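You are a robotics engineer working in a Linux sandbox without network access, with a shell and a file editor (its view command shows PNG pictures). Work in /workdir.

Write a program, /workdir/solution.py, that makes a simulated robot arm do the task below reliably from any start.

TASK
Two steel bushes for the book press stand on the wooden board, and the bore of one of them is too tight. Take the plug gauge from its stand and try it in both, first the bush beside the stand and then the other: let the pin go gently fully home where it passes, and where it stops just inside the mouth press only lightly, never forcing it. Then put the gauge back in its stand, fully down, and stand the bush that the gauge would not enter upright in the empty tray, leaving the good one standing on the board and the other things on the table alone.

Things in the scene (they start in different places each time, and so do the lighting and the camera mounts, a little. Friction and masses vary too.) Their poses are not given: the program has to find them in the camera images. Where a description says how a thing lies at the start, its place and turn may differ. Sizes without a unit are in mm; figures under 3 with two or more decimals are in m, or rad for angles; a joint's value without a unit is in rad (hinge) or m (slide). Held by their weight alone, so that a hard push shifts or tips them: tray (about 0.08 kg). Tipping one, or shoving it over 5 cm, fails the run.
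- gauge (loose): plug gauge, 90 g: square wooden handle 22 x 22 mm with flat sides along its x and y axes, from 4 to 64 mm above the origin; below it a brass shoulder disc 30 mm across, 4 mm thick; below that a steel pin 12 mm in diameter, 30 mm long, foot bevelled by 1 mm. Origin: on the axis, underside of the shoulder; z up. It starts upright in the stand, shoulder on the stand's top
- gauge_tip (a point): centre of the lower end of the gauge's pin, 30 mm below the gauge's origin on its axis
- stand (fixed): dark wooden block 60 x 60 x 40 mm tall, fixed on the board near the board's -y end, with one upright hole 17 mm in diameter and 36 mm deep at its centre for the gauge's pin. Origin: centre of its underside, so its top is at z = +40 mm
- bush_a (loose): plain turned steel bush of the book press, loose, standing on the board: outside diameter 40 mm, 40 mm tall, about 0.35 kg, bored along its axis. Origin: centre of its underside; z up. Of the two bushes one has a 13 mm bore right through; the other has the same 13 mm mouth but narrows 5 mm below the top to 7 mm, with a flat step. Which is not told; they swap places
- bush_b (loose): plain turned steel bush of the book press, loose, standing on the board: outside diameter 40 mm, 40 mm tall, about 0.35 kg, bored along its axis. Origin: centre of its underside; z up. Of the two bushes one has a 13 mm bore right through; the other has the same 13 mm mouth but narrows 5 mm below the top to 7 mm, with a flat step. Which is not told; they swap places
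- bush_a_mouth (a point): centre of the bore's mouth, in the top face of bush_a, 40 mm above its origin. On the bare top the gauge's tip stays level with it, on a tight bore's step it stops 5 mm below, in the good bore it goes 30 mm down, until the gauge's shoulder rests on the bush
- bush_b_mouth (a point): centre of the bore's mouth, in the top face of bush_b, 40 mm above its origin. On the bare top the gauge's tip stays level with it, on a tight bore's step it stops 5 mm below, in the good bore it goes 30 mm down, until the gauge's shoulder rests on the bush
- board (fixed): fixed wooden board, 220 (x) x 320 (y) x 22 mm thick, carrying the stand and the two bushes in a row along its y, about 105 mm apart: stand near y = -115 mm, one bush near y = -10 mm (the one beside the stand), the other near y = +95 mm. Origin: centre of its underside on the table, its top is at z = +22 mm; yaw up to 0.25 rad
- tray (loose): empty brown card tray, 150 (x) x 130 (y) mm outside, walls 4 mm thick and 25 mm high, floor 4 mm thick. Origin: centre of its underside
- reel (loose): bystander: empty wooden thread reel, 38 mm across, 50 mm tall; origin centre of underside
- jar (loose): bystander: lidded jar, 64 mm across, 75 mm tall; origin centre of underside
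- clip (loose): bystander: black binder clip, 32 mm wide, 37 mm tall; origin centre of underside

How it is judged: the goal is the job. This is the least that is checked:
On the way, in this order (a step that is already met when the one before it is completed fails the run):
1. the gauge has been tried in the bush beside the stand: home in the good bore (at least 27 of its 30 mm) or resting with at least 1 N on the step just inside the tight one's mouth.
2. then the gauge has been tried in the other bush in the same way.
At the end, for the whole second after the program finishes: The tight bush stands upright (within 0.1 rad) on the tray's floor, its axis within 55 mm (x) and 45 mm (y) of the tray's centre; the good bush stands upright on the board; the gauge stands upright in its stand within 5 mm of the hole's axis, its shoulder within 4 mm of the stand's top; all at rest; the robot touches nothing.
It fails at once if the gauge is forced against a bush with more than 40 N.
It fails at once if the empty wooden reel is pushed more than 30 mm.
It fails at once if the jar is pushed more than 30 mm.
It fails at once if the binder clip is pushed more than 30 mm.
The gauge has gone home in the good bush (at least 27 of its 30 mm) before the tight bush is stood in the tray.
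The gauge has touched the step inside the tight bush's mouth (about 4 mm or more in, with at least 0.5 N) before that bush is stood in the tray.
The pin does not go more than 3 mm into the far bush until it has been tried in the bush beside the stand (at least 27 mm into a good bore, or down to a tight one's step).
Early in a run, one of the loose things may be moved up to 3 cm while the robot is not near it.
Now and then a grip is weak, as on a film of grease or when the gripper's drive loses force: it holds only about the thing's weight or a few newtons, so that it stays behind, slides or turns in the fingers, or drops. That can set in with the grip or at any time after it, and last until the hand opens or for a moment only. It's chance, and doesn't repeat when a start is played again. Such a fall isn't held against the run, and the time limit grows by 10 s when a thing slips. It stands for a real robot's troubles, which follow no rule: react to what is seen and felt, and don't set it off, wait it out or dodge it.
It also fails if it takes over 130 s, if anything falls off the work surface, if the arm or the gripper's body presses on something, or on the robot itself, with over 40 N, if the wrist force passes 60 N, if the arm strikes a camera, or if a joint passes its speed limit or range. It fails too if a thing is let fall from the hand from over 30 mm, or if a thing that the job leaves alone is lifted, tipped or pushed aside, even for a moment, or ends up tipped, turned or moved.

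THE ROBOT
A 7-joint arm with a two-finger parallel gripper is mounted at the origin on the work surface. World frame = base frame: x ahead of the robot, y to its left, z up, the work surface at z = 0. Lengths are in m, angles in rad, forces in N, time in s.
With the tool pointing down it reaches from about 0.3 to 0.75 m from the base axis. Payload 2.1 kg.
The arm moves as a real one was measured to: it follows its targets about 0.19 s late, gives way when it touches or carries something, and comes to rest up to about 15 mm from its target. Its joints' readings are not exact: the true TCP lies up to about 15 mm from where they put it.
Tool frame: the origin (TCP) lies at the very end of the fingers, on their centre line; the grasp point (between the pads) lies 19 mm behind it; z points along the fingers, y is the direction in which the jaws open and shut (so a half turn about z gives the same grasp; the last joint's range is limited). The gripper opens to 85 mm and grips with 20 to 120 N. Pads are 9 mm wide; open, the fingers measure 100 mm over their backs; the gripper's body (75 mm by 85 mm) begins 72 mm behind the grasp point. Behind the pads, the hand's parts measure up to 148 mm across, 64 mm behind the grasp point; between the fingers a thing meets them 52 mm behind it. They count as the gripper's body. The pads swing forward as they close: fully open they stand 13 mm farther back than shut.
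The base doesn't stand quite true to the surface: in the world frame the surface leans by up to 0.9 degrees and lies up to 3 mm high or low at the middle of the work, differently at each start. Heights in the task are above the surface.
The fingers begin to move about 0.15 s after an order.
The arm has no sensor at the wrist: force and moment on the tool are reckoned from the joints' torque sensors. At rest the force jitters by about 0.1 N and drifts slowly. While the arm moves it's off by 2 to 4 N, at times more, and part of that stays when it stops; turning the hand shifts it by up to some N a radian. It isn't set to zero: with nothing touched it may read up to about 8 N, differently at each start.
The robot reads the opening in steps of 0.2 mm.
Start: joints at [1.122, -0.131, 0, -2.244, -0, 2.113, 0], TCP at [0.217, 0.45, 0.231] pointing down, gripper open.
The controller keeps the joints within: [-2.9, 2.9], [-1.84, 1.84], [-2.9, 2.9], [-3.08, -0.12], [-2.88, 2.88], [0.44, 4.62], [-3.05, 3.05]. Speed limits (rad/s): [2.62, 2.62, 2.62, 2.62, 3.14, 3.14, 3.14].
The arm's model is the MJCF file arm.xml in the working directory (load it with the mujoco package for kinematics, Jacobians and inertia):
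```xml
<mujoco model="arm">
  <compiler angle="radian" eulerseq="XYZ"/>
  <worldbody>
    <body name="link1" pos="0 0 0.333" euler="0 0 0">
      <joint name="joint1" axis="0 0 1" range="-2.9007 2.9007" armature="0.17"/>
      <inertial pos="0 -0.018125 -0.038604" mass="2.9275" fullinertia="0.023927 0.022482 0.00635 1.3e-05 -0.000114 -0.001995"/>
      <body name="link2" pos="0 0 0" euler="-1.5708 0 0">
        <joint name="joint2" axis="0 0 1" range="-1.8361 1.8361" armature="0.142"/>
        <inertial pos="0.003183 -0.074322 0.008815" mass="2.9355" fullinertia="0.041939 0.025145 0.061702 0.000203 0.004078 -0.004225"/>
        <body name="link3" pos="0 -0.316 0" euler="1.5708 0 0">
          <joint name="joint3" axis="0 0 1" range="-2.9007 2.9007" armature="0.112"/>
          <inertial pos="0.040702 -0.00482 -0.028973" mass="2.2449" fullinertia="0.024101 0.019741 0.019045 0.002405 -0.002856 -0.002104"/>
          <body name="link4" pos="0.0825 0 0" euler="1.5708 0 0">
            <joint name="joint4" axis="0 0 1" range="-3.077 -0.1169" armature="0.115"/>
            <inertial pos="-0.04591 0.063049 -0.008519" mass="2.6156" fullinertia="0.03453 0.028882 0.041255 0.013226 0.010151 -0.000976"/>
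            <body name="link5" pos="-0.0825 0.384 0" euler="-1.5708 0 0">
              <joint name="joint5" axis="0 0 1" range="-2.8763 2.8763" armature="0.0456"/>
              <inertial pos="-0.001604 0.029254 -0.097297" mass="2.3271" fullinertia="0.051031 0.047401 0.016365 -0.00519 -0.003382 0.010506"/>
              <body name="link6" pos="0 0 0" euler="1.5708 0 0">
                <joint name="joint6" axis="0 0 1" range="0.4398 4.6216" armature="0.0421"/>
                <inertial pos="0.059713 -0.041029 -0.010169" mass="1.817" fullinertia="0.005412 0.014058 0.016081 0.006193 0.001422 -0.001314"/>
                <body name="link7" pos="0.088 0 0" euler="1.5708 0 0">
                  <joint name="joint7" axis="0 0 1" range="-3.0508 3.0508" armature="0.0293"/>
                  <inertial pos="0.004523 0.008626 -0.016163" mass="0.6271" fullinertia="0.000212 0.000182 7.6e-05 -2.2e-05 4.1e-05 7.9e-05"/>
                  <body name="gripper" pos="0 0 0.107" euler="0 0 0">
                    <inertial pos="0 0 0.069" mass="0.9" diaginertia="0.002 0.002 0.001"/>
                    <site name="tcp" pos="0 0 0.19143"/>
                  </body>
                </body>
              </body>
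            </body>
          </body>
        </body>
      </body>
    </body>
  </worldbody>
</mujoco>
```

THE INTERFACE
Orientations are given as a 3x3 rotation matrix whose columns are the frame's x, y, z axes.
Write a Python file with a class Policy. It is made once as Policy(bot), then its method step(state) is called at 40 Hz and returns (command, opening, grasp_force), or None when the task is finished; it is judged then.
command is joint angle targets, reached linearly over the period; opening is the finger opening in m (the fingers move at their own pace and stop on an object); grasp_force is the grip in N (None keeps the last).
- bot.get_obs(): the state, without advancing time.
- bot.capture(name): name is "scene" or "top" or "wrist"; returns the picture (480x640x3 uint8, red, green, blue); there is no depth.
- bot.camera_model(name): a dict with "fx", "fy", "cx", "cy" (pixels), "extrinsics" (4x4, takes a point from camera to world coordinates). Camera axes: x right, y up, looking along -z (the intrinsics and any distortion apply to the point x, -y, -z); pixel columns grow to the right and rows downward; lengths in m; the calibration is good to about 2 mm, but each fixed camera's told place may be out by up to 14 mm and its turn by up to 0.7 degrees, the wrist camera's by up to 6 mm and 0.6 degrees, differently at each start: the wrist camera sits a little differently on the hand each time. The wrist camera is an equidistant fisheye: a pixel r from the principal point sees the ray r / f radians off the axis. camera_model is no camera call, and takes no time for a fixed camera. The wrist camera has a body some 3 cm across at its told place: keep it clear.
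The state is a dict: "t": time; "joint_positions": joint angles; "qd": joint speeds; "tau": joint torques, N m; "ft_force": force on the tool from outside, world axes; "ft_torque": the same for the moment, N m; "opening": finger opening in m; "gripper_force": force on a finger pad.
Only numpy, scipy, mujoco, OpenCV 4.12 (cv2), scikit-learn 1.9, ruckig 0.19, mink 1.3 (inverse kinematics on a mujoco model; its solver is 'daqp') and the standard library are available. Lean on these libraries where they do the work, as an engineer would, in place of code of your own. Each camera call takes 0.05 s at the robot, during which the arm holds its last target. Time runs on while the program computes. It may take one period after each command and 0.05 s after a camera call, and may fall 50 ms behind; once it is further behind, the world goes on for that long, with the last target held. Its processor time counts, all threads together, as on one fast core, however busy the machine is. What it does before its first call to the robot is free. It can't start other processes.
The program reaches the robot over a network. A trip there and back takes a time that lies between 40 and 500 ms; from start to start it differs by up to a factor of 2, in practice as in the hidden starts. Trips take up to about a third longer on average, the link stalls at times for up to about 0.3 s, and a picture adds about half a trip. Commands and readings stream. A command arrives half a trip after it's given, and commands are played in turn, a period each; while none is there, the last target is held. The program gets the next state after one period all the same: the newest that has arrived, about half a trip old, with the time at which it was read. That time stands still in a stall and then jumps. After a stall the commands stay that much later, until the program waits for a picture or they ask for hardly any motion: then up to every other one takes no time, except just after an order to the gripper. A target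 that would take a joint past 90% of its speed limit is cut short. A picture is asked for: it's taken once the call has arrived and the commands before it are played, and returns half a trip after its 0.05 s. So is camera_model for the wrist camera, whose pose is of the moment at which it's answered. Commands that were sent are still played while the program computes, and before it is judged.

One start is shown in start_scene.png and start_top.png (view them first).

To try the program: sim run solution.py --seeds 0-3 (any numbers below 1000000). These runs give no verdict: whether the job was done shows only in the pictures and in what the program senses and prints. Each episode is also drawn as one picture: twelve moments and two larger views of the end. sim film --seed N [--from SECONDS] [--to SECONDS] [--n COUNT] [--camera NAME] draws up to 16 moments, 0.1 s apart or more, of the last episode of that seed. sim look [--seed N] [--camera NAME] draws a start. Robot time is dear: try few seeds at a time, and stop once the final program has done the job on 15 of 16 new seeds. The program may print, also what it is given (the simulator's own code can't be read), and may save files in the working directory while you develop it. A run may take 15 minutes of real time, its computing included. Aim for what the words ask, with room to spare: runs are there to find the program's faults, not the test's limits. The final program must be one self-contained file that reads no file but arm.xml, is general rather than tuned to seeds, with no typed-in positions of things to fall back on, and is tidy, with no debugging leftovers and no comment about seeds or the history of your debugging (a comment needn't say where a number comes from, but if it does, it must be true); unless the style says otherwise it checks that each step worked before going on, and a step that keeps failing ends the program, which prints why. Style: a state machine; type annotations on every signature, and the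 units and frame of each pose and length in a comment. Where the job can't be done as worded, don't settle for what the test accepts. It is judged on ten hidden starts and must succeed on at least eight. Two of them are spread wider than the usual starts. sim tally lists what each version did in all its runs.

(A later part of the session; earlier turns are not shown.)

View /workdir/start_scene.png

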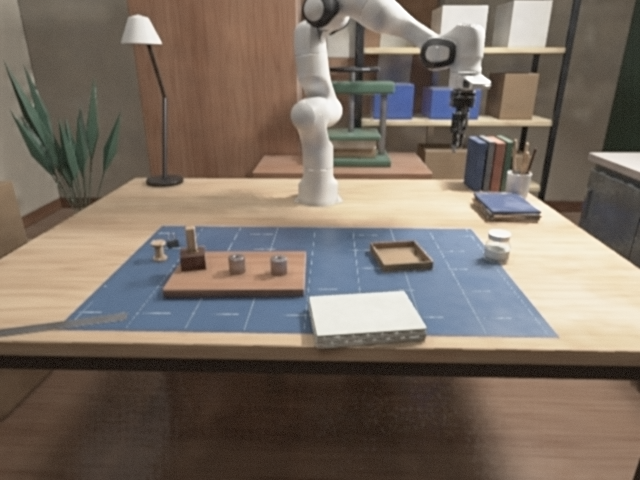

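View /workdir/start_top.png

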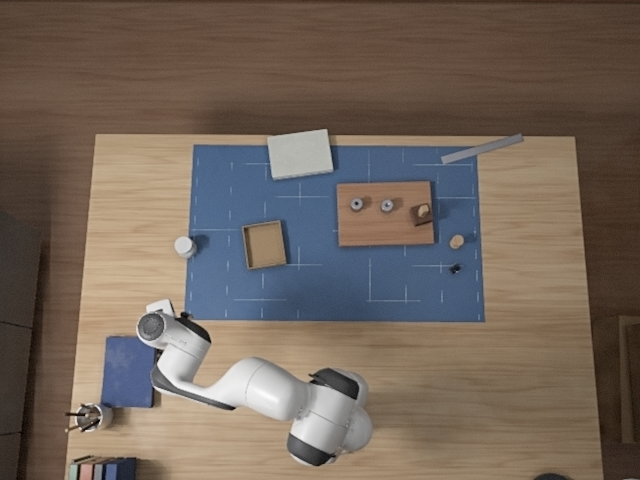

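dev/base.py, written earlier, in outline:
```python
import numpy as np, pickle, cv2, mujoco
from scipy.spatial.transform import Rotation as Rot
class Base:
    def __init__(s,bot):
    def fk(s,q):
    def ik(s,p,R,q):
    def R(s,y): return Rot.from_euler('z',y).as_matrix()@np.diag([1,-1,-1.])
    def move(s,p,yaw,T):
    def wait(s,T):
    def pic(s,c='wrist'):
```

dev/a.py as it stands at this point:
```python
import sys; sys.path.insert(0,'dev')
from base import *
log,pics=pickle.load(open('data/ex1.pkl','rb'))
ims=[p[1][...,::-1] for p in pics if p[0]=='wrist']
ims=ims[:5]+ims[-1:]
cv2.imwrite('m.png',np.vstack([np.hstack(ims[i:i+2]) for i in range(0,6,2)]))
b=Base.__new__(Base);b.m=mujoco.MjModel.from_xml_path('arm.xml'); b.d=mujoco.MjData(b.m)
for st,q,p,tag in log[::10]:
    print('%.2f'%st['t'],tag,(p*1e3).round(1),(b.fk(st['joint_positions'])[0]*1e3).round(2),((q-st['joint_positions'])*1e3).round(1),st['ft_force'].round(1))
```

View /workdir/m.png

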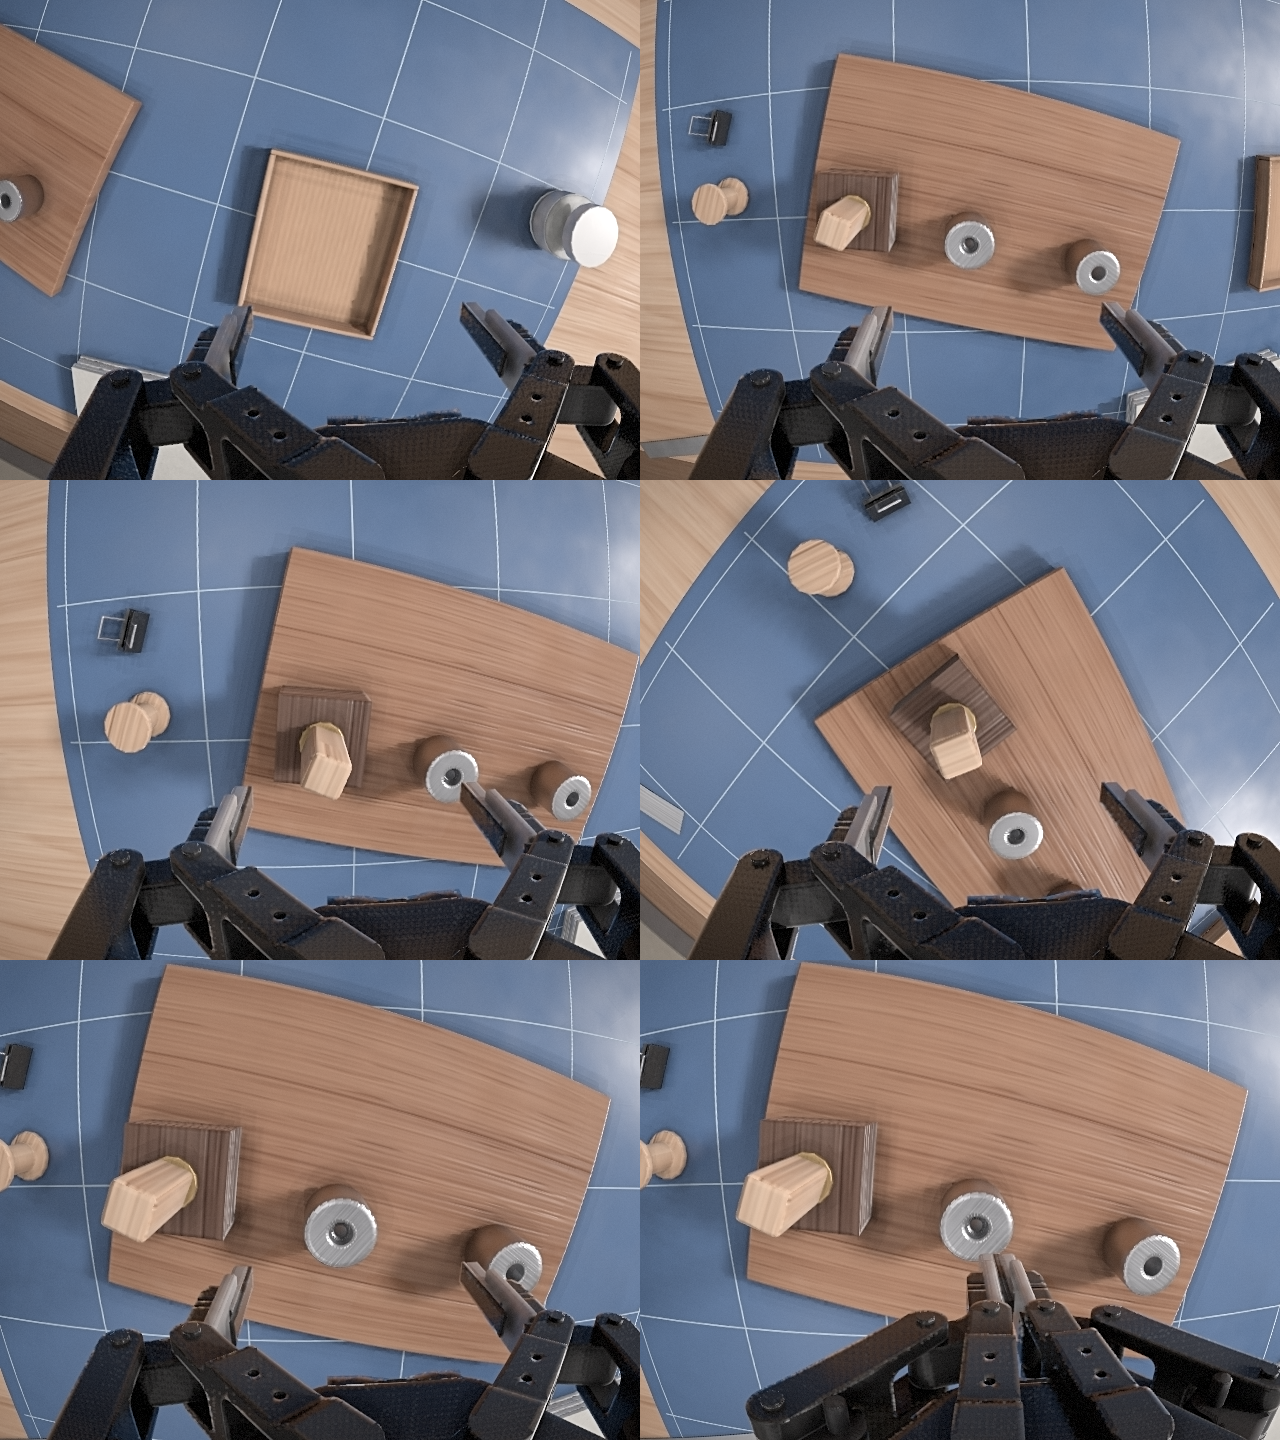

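```bash
cd /workdir; cat > dev/plot.py <<'E'
import numpy as np, cv2
def plot(panels,fn='m.png',W=1400,H=190):
    cols=[(200,0,0),(0,150,0),(0,0,220),(0,0,0),(180,0,180),(0,160,200),(128,128,128)]
    out=[]
    x0=min(np.min(s[0]) for n,ss in panels for s in ss); x1=max(np.max(s[0]) for n,ss in panels for s in ss)
    for name,ss in panels:
        im=np.full((H,W,3),255,np.uint8)
        lo=min(np.nanmin(s[1]) for s in ss); hi=max(np.nanmax(s[1]) for s in ss)+1e-9
        X=lambda x:(60+(x-x0)/(x1-x0)*(W-70)); Y=lambda y:(H-15-(y-lo)/(hi-lo)*(H-25))
        for v in np.linspace(lo,hi,5): cv2.line(im,(60,int(Y(v))),(W,int(Y(v))),(225,225,225)); cv2.putText(im,'%.4g'%v,(0,int(Y(v))+4),0,.38,(0,0,0))
        stp=max(1,int((x1-x0)/25))
        for v in range(int(x0)+1,int(x1)+1,stp): cv2.line(im,(int(X(v)),0),(int(X(v)),H-12),(225,225,225)); cv2.putText(im,str(v),(int(X(v))-5,H-2),0,.35,(0,0,0))
        for c,s in zip(cols,ss): cv2.polylines(im,[np.int32(np.c_[X(np.array(s[0])),Y(np.array(s[1]))])],False,c,1,cv2.LINE_AA)
        cv2.putText(im,name,(70,14),0,.5,(0,0,0)); out.append(im)
    cv2.imwrite(fn,np.vstack(out))
E
cat > dev/a.py <<'E'
import sys; sys.path.insert(0,'dev')
from base import *; from plot import plot
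log,pics=pickle.load(open('data/ex1.pkl','rb'))
b=Base.__new__(Base);b.m=mujoco.MjModel.from_xml_path('arm.xml'); b.d=mujoco.MjData(b.m)
t=np.array([l[0]['t'] for l in log]);Q=np.array([l[0]['joint_positions'] for l in log]);C=np.array([l[1] for l in log]);V=np.array([l[0]['qd'] for l in log])
TAU=np.array([l[0]['tau'] for l in log])
L=14
Cd=np.vstack([np.repeat(C[:1],L,0),C[:-L]])
out=[];G=[]
for q,c in zip(Q,Cd):
    b.fk(q);J=np.zeros((6,7));mujoco.mj_jac(b.m,b.d,J[:3],J[3:],b.d.xpos[-1],b.m.nbody-1)
    K=J.T@np.diag([400]*3+[15]*3)@J+np.diag([40,30,50,25,35,25,10])
    K2=J.T@np.diag([750]*3+[15]*3)@J+np.diag([40,30,50,25,35,25,10])
    out.append(np.r_[K@(c-q),K2@(c-q)]); mujoco.mj_forward(b.m,b.d); G.append(b.d.qfrc_bias.copy())
out=np.array(out);k=t>15;G=np.array(G)
plot([('j%d'%(j+1),[(t[k],out[k,j]),(t[k],out[k,7+j]),(t[k],(Q[k,j]-Q[k,j][0])*100),(t[k],(TAU-G)[k,j])]) for j in range(7)])
ims=[p[1][...,::-1] for p in pics if p[0]=='wrist']
cv2.imwrite('m2.png',np.vstack([np.hstack([cv2.resize(im,None,fx=4,fy=4,interpolation=cv2.INTER_CUBIC) for im in r]) for r in [[ims[4][200:330,270:420],ims[2][195:325,250:400]],[ims[3][190:320,240:390],ims[-1][240:370,430:580]]]]))
E
python dev/a.py
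```

View /workdir/m.png

View /workdir/m2.png

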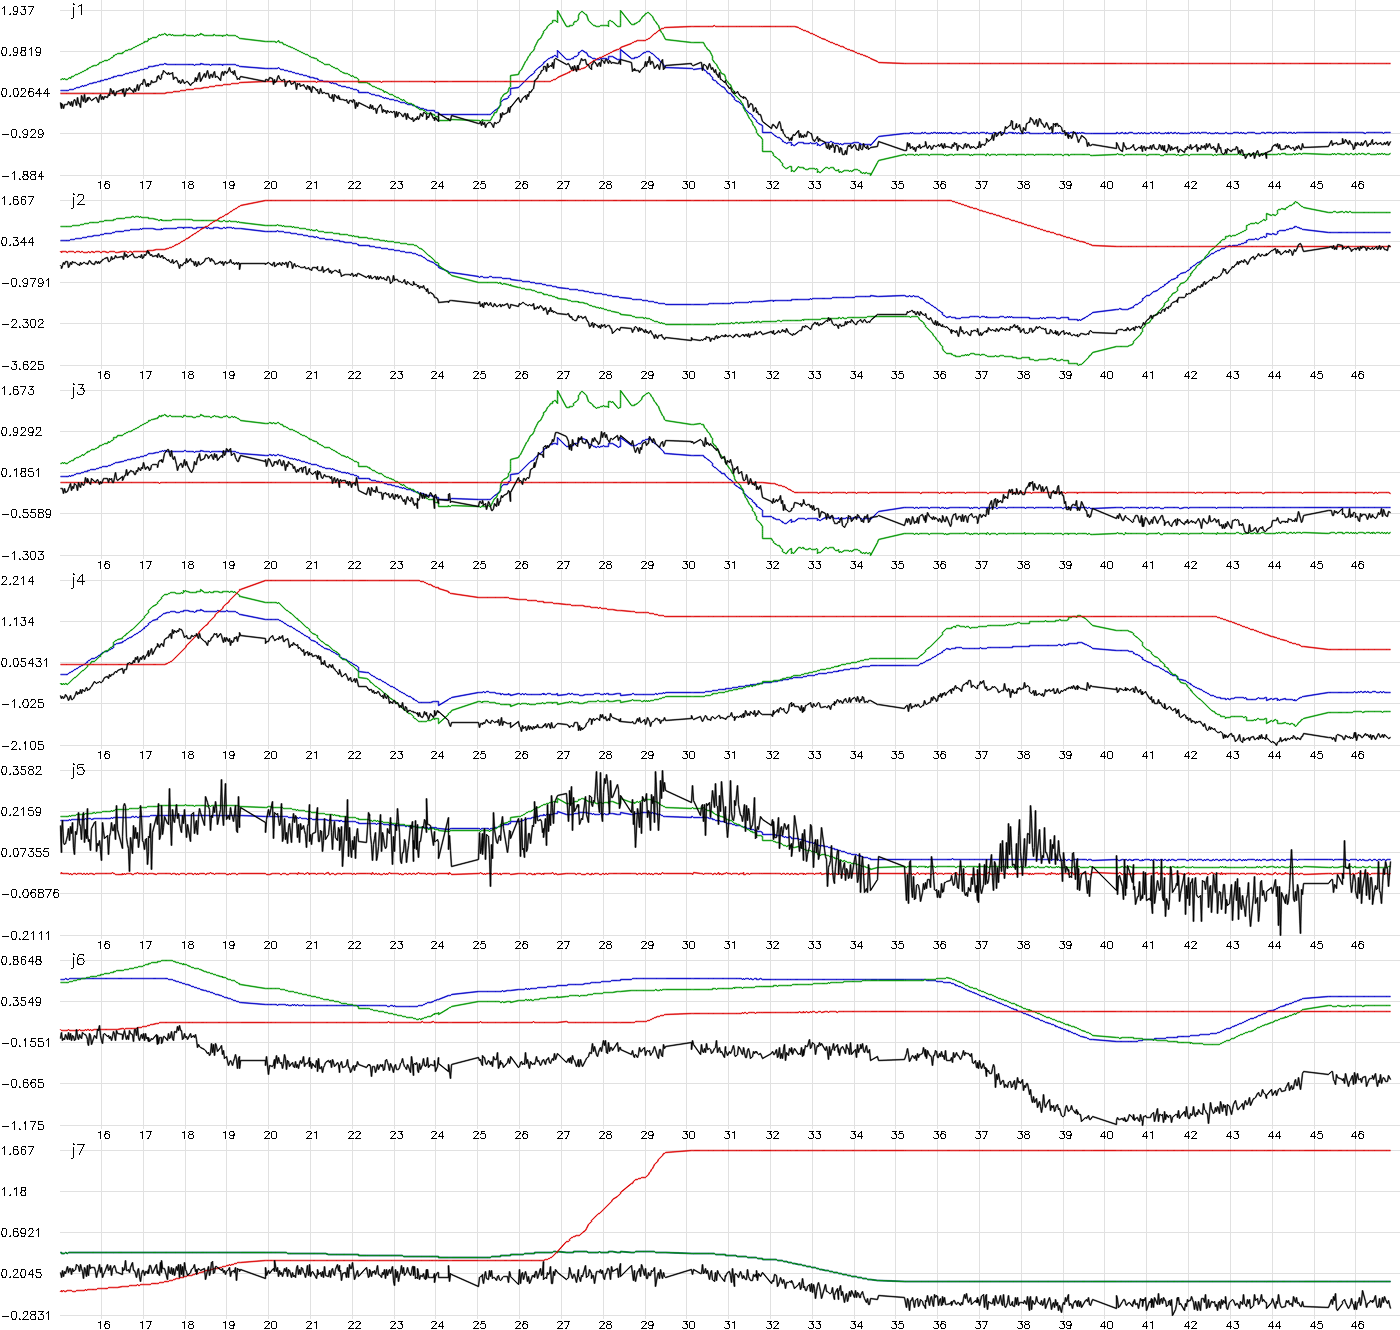

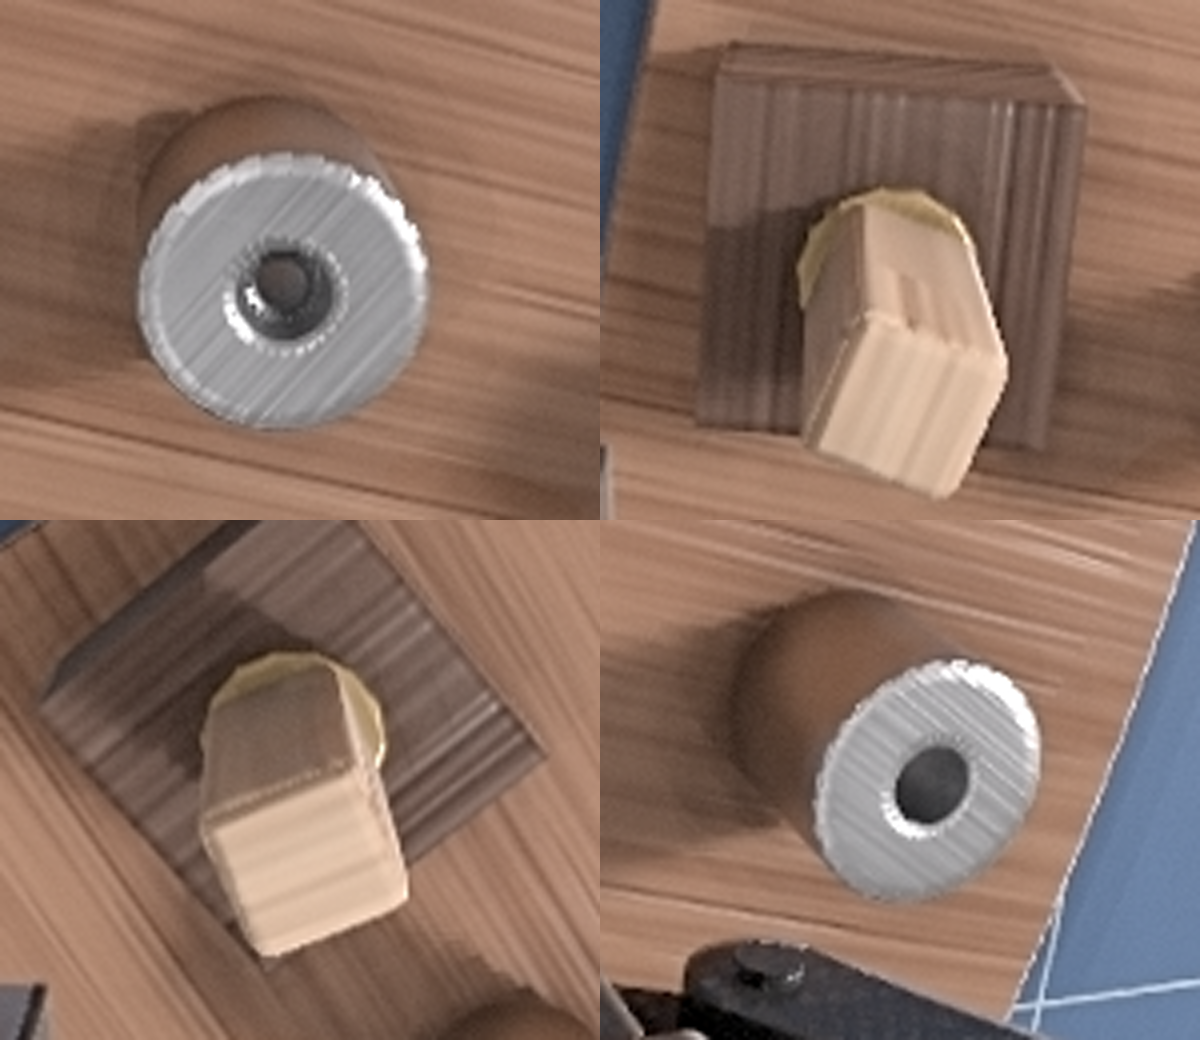

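```bash
cd /workdir; cat > dev/a.py <<'E'
import sys; sys.path.insert(0,'dev')
from base import *
from scipy.optimize import least_squares
from scipy.ndimage import map_coordinates
log,pics=pickle.load(open('data/ex1.pkl','rb'))
b=Base.__new__(Base);b.m=mujoco.MjModel.from_xml_path('arm.xml'); b.d=mujoco.MjData(b.m)
X=np.array([[0,-.96998,-.2432,-.06816],[-1,0,0,.01486],[0,.2432,-.96998,-.17132],[0,0,0,1]])
f,cx,cy=430.845,314.609,236.059
def T(q):
    p,R=b.fk(q);M=np.eye(4);M[:3,:3]=R;M[:3,3]=p;return M
def proj(E,P):
    c=(P-E[:3,3])@E[:3,:3]*[1,-1,-1];r=np.hypot(c[...,0],c[...,1]);k=f*np.arctan2(r,c[...,2])/r
    return np.stack([cx+k*c[...,0],cy+k*c[...,1]],-1)
def ray(E,uv):
    d=(uv-[cx,cy])/f;th=np.linalg.norm(d,axis=-1,keepdims=True);return np.concatenate([d/th*np.sin(th),np.cos(th)],-1)*[1,-1,-1]@E[:3,:3].T
def hit(E,uv,z):
    r=ray(E,uv);return E[:3,3]+r*((z-E[2,3])/r[...,2:])
W=[p for p in pics if p[0]=='wrist']
seeds=[None,(329,244),(451,296),(376,354)]+[(340,270)]*8
for p,s in zip(W,seeds):
    if s is None: continue
    E=T(p[2]['joint_positions'])@X; im=p[1].astype(float); g=im[...,0]-im[...,2]
    c=hit(E,np.array(s,float),.06)
    for it in range(4):
        a=np.linspace(0,2*np.pi,72,endpoint=False);D=np.c_[np.cos(a),np.sin(a),0*a];r=np.arange(14,26,.1)*1e-3
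        uv=proj(E,c+D[:,None]*r[None,:,None]);v=map_coordinates(g,[uv[...,1],uv[...,0]],order=1)
        from scipy.ndimage import gaussian_filter1d
        k=np.argmax(gaussian_filter1d(v,5,order=1),1);e=uv[np.arange(72),k]
        def res(x): return (np.linalg.norm(hit(E,e,x[2])-x,axis=1)-.02)*1e3
        o=least_squares(res,c,loss='cauchy',f_scale=.2,x_scale=1e-3);c=o.x
    print(p[3],(c*1e3).round(2),(hit(E,proj(E,c),.055)*1e3).round(2),np.median(abs(o.fun)).round(2))
E
python dev/a.py
cat > dev/fit.py <<'E'
import sys; sys.path.insert(0,'dev')
from base import *; from plot import plot
log,pics=pickle.load(open('data/ex1.pkl','rb'))
b=Base.__new__(Base);b.m=mujoco.MjModel.from_xml_path('arm.xml'); b.d=mujoco.MjData(b.m)
t=np.array([l[0]['t'] for l in log]);Q=np.array([l[0]['joint_positions'] for l in log]);C=np.array([l[1] for l in log]);V=np.array([l[0]['qd'] for l in log])
TAU=np.array([l[0]['tau'] for l in log]);F=np.array([l[0]['ft_force'] for l in log]);M=np.array([l[0]['ft_torque'] for l in log])
out=[];
for q,v,tau,f,m in zip(Q,V,TAU,F,M):
    b.fk(q);b.d.qvel[:]=v;mujoco.mj_forward(b.m,b.d);J=np.zeros((6,7));mujoco.mj_jacSite(b.m,b.d,J[:3],J[3:],0)
    out.append(tau-b.d.qfrc_bias+J.T@np.r_[f,m])
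out=np.array(out)
plot([('j%d'%(j+1),[(t,out[:,j]),(t,np.clip(V[:,j]*30,-1,1))]) for j in range(7)])
E
python dev/fit.py
```

View /workdir/m.png

```text
 [ 621.46 -184.03   70.4 ] [ 625.87 -183.63   55.  ] 0.1
 [ 620.62 -181.52   67.92] [ 625.83 -176.99   55.  ] 0.1
 [ 618.05 -178.25   67.58] [ 621.59 -171.63   55.  ] 0.1
 [ 621.84 -180.96   71.05] [ 627.15 -179.8    55.  ] 0.1
ramp0 [ 621.86 -180.94   70.9 ] [ 626.7 -179.8   55. ] 0.09
ramp0 [ 621.88 -180.89   70.88] [ 626.85 -179.76   55.  ] 0.1
ramp1 [ 622.1  -180.88   70.79] [ 627.03 -180.36   55.  ] 0.09
ramp1 [ 621.87 -180.9    71.14] [ 627.04 -179.94   55.  ] 0.1
ramp2 [ 621.85 -181.13   71.11] [ 626.77 -180.21   55.  ] 0.09
ramp2 [ 621.88 -181.06   71.25] [ 627.09 -180.17   55.  ] 0.09
ramp2 [ 621.86 -181.03   71.16] [ 627.04 -180.14   55.  ] 0.1
```

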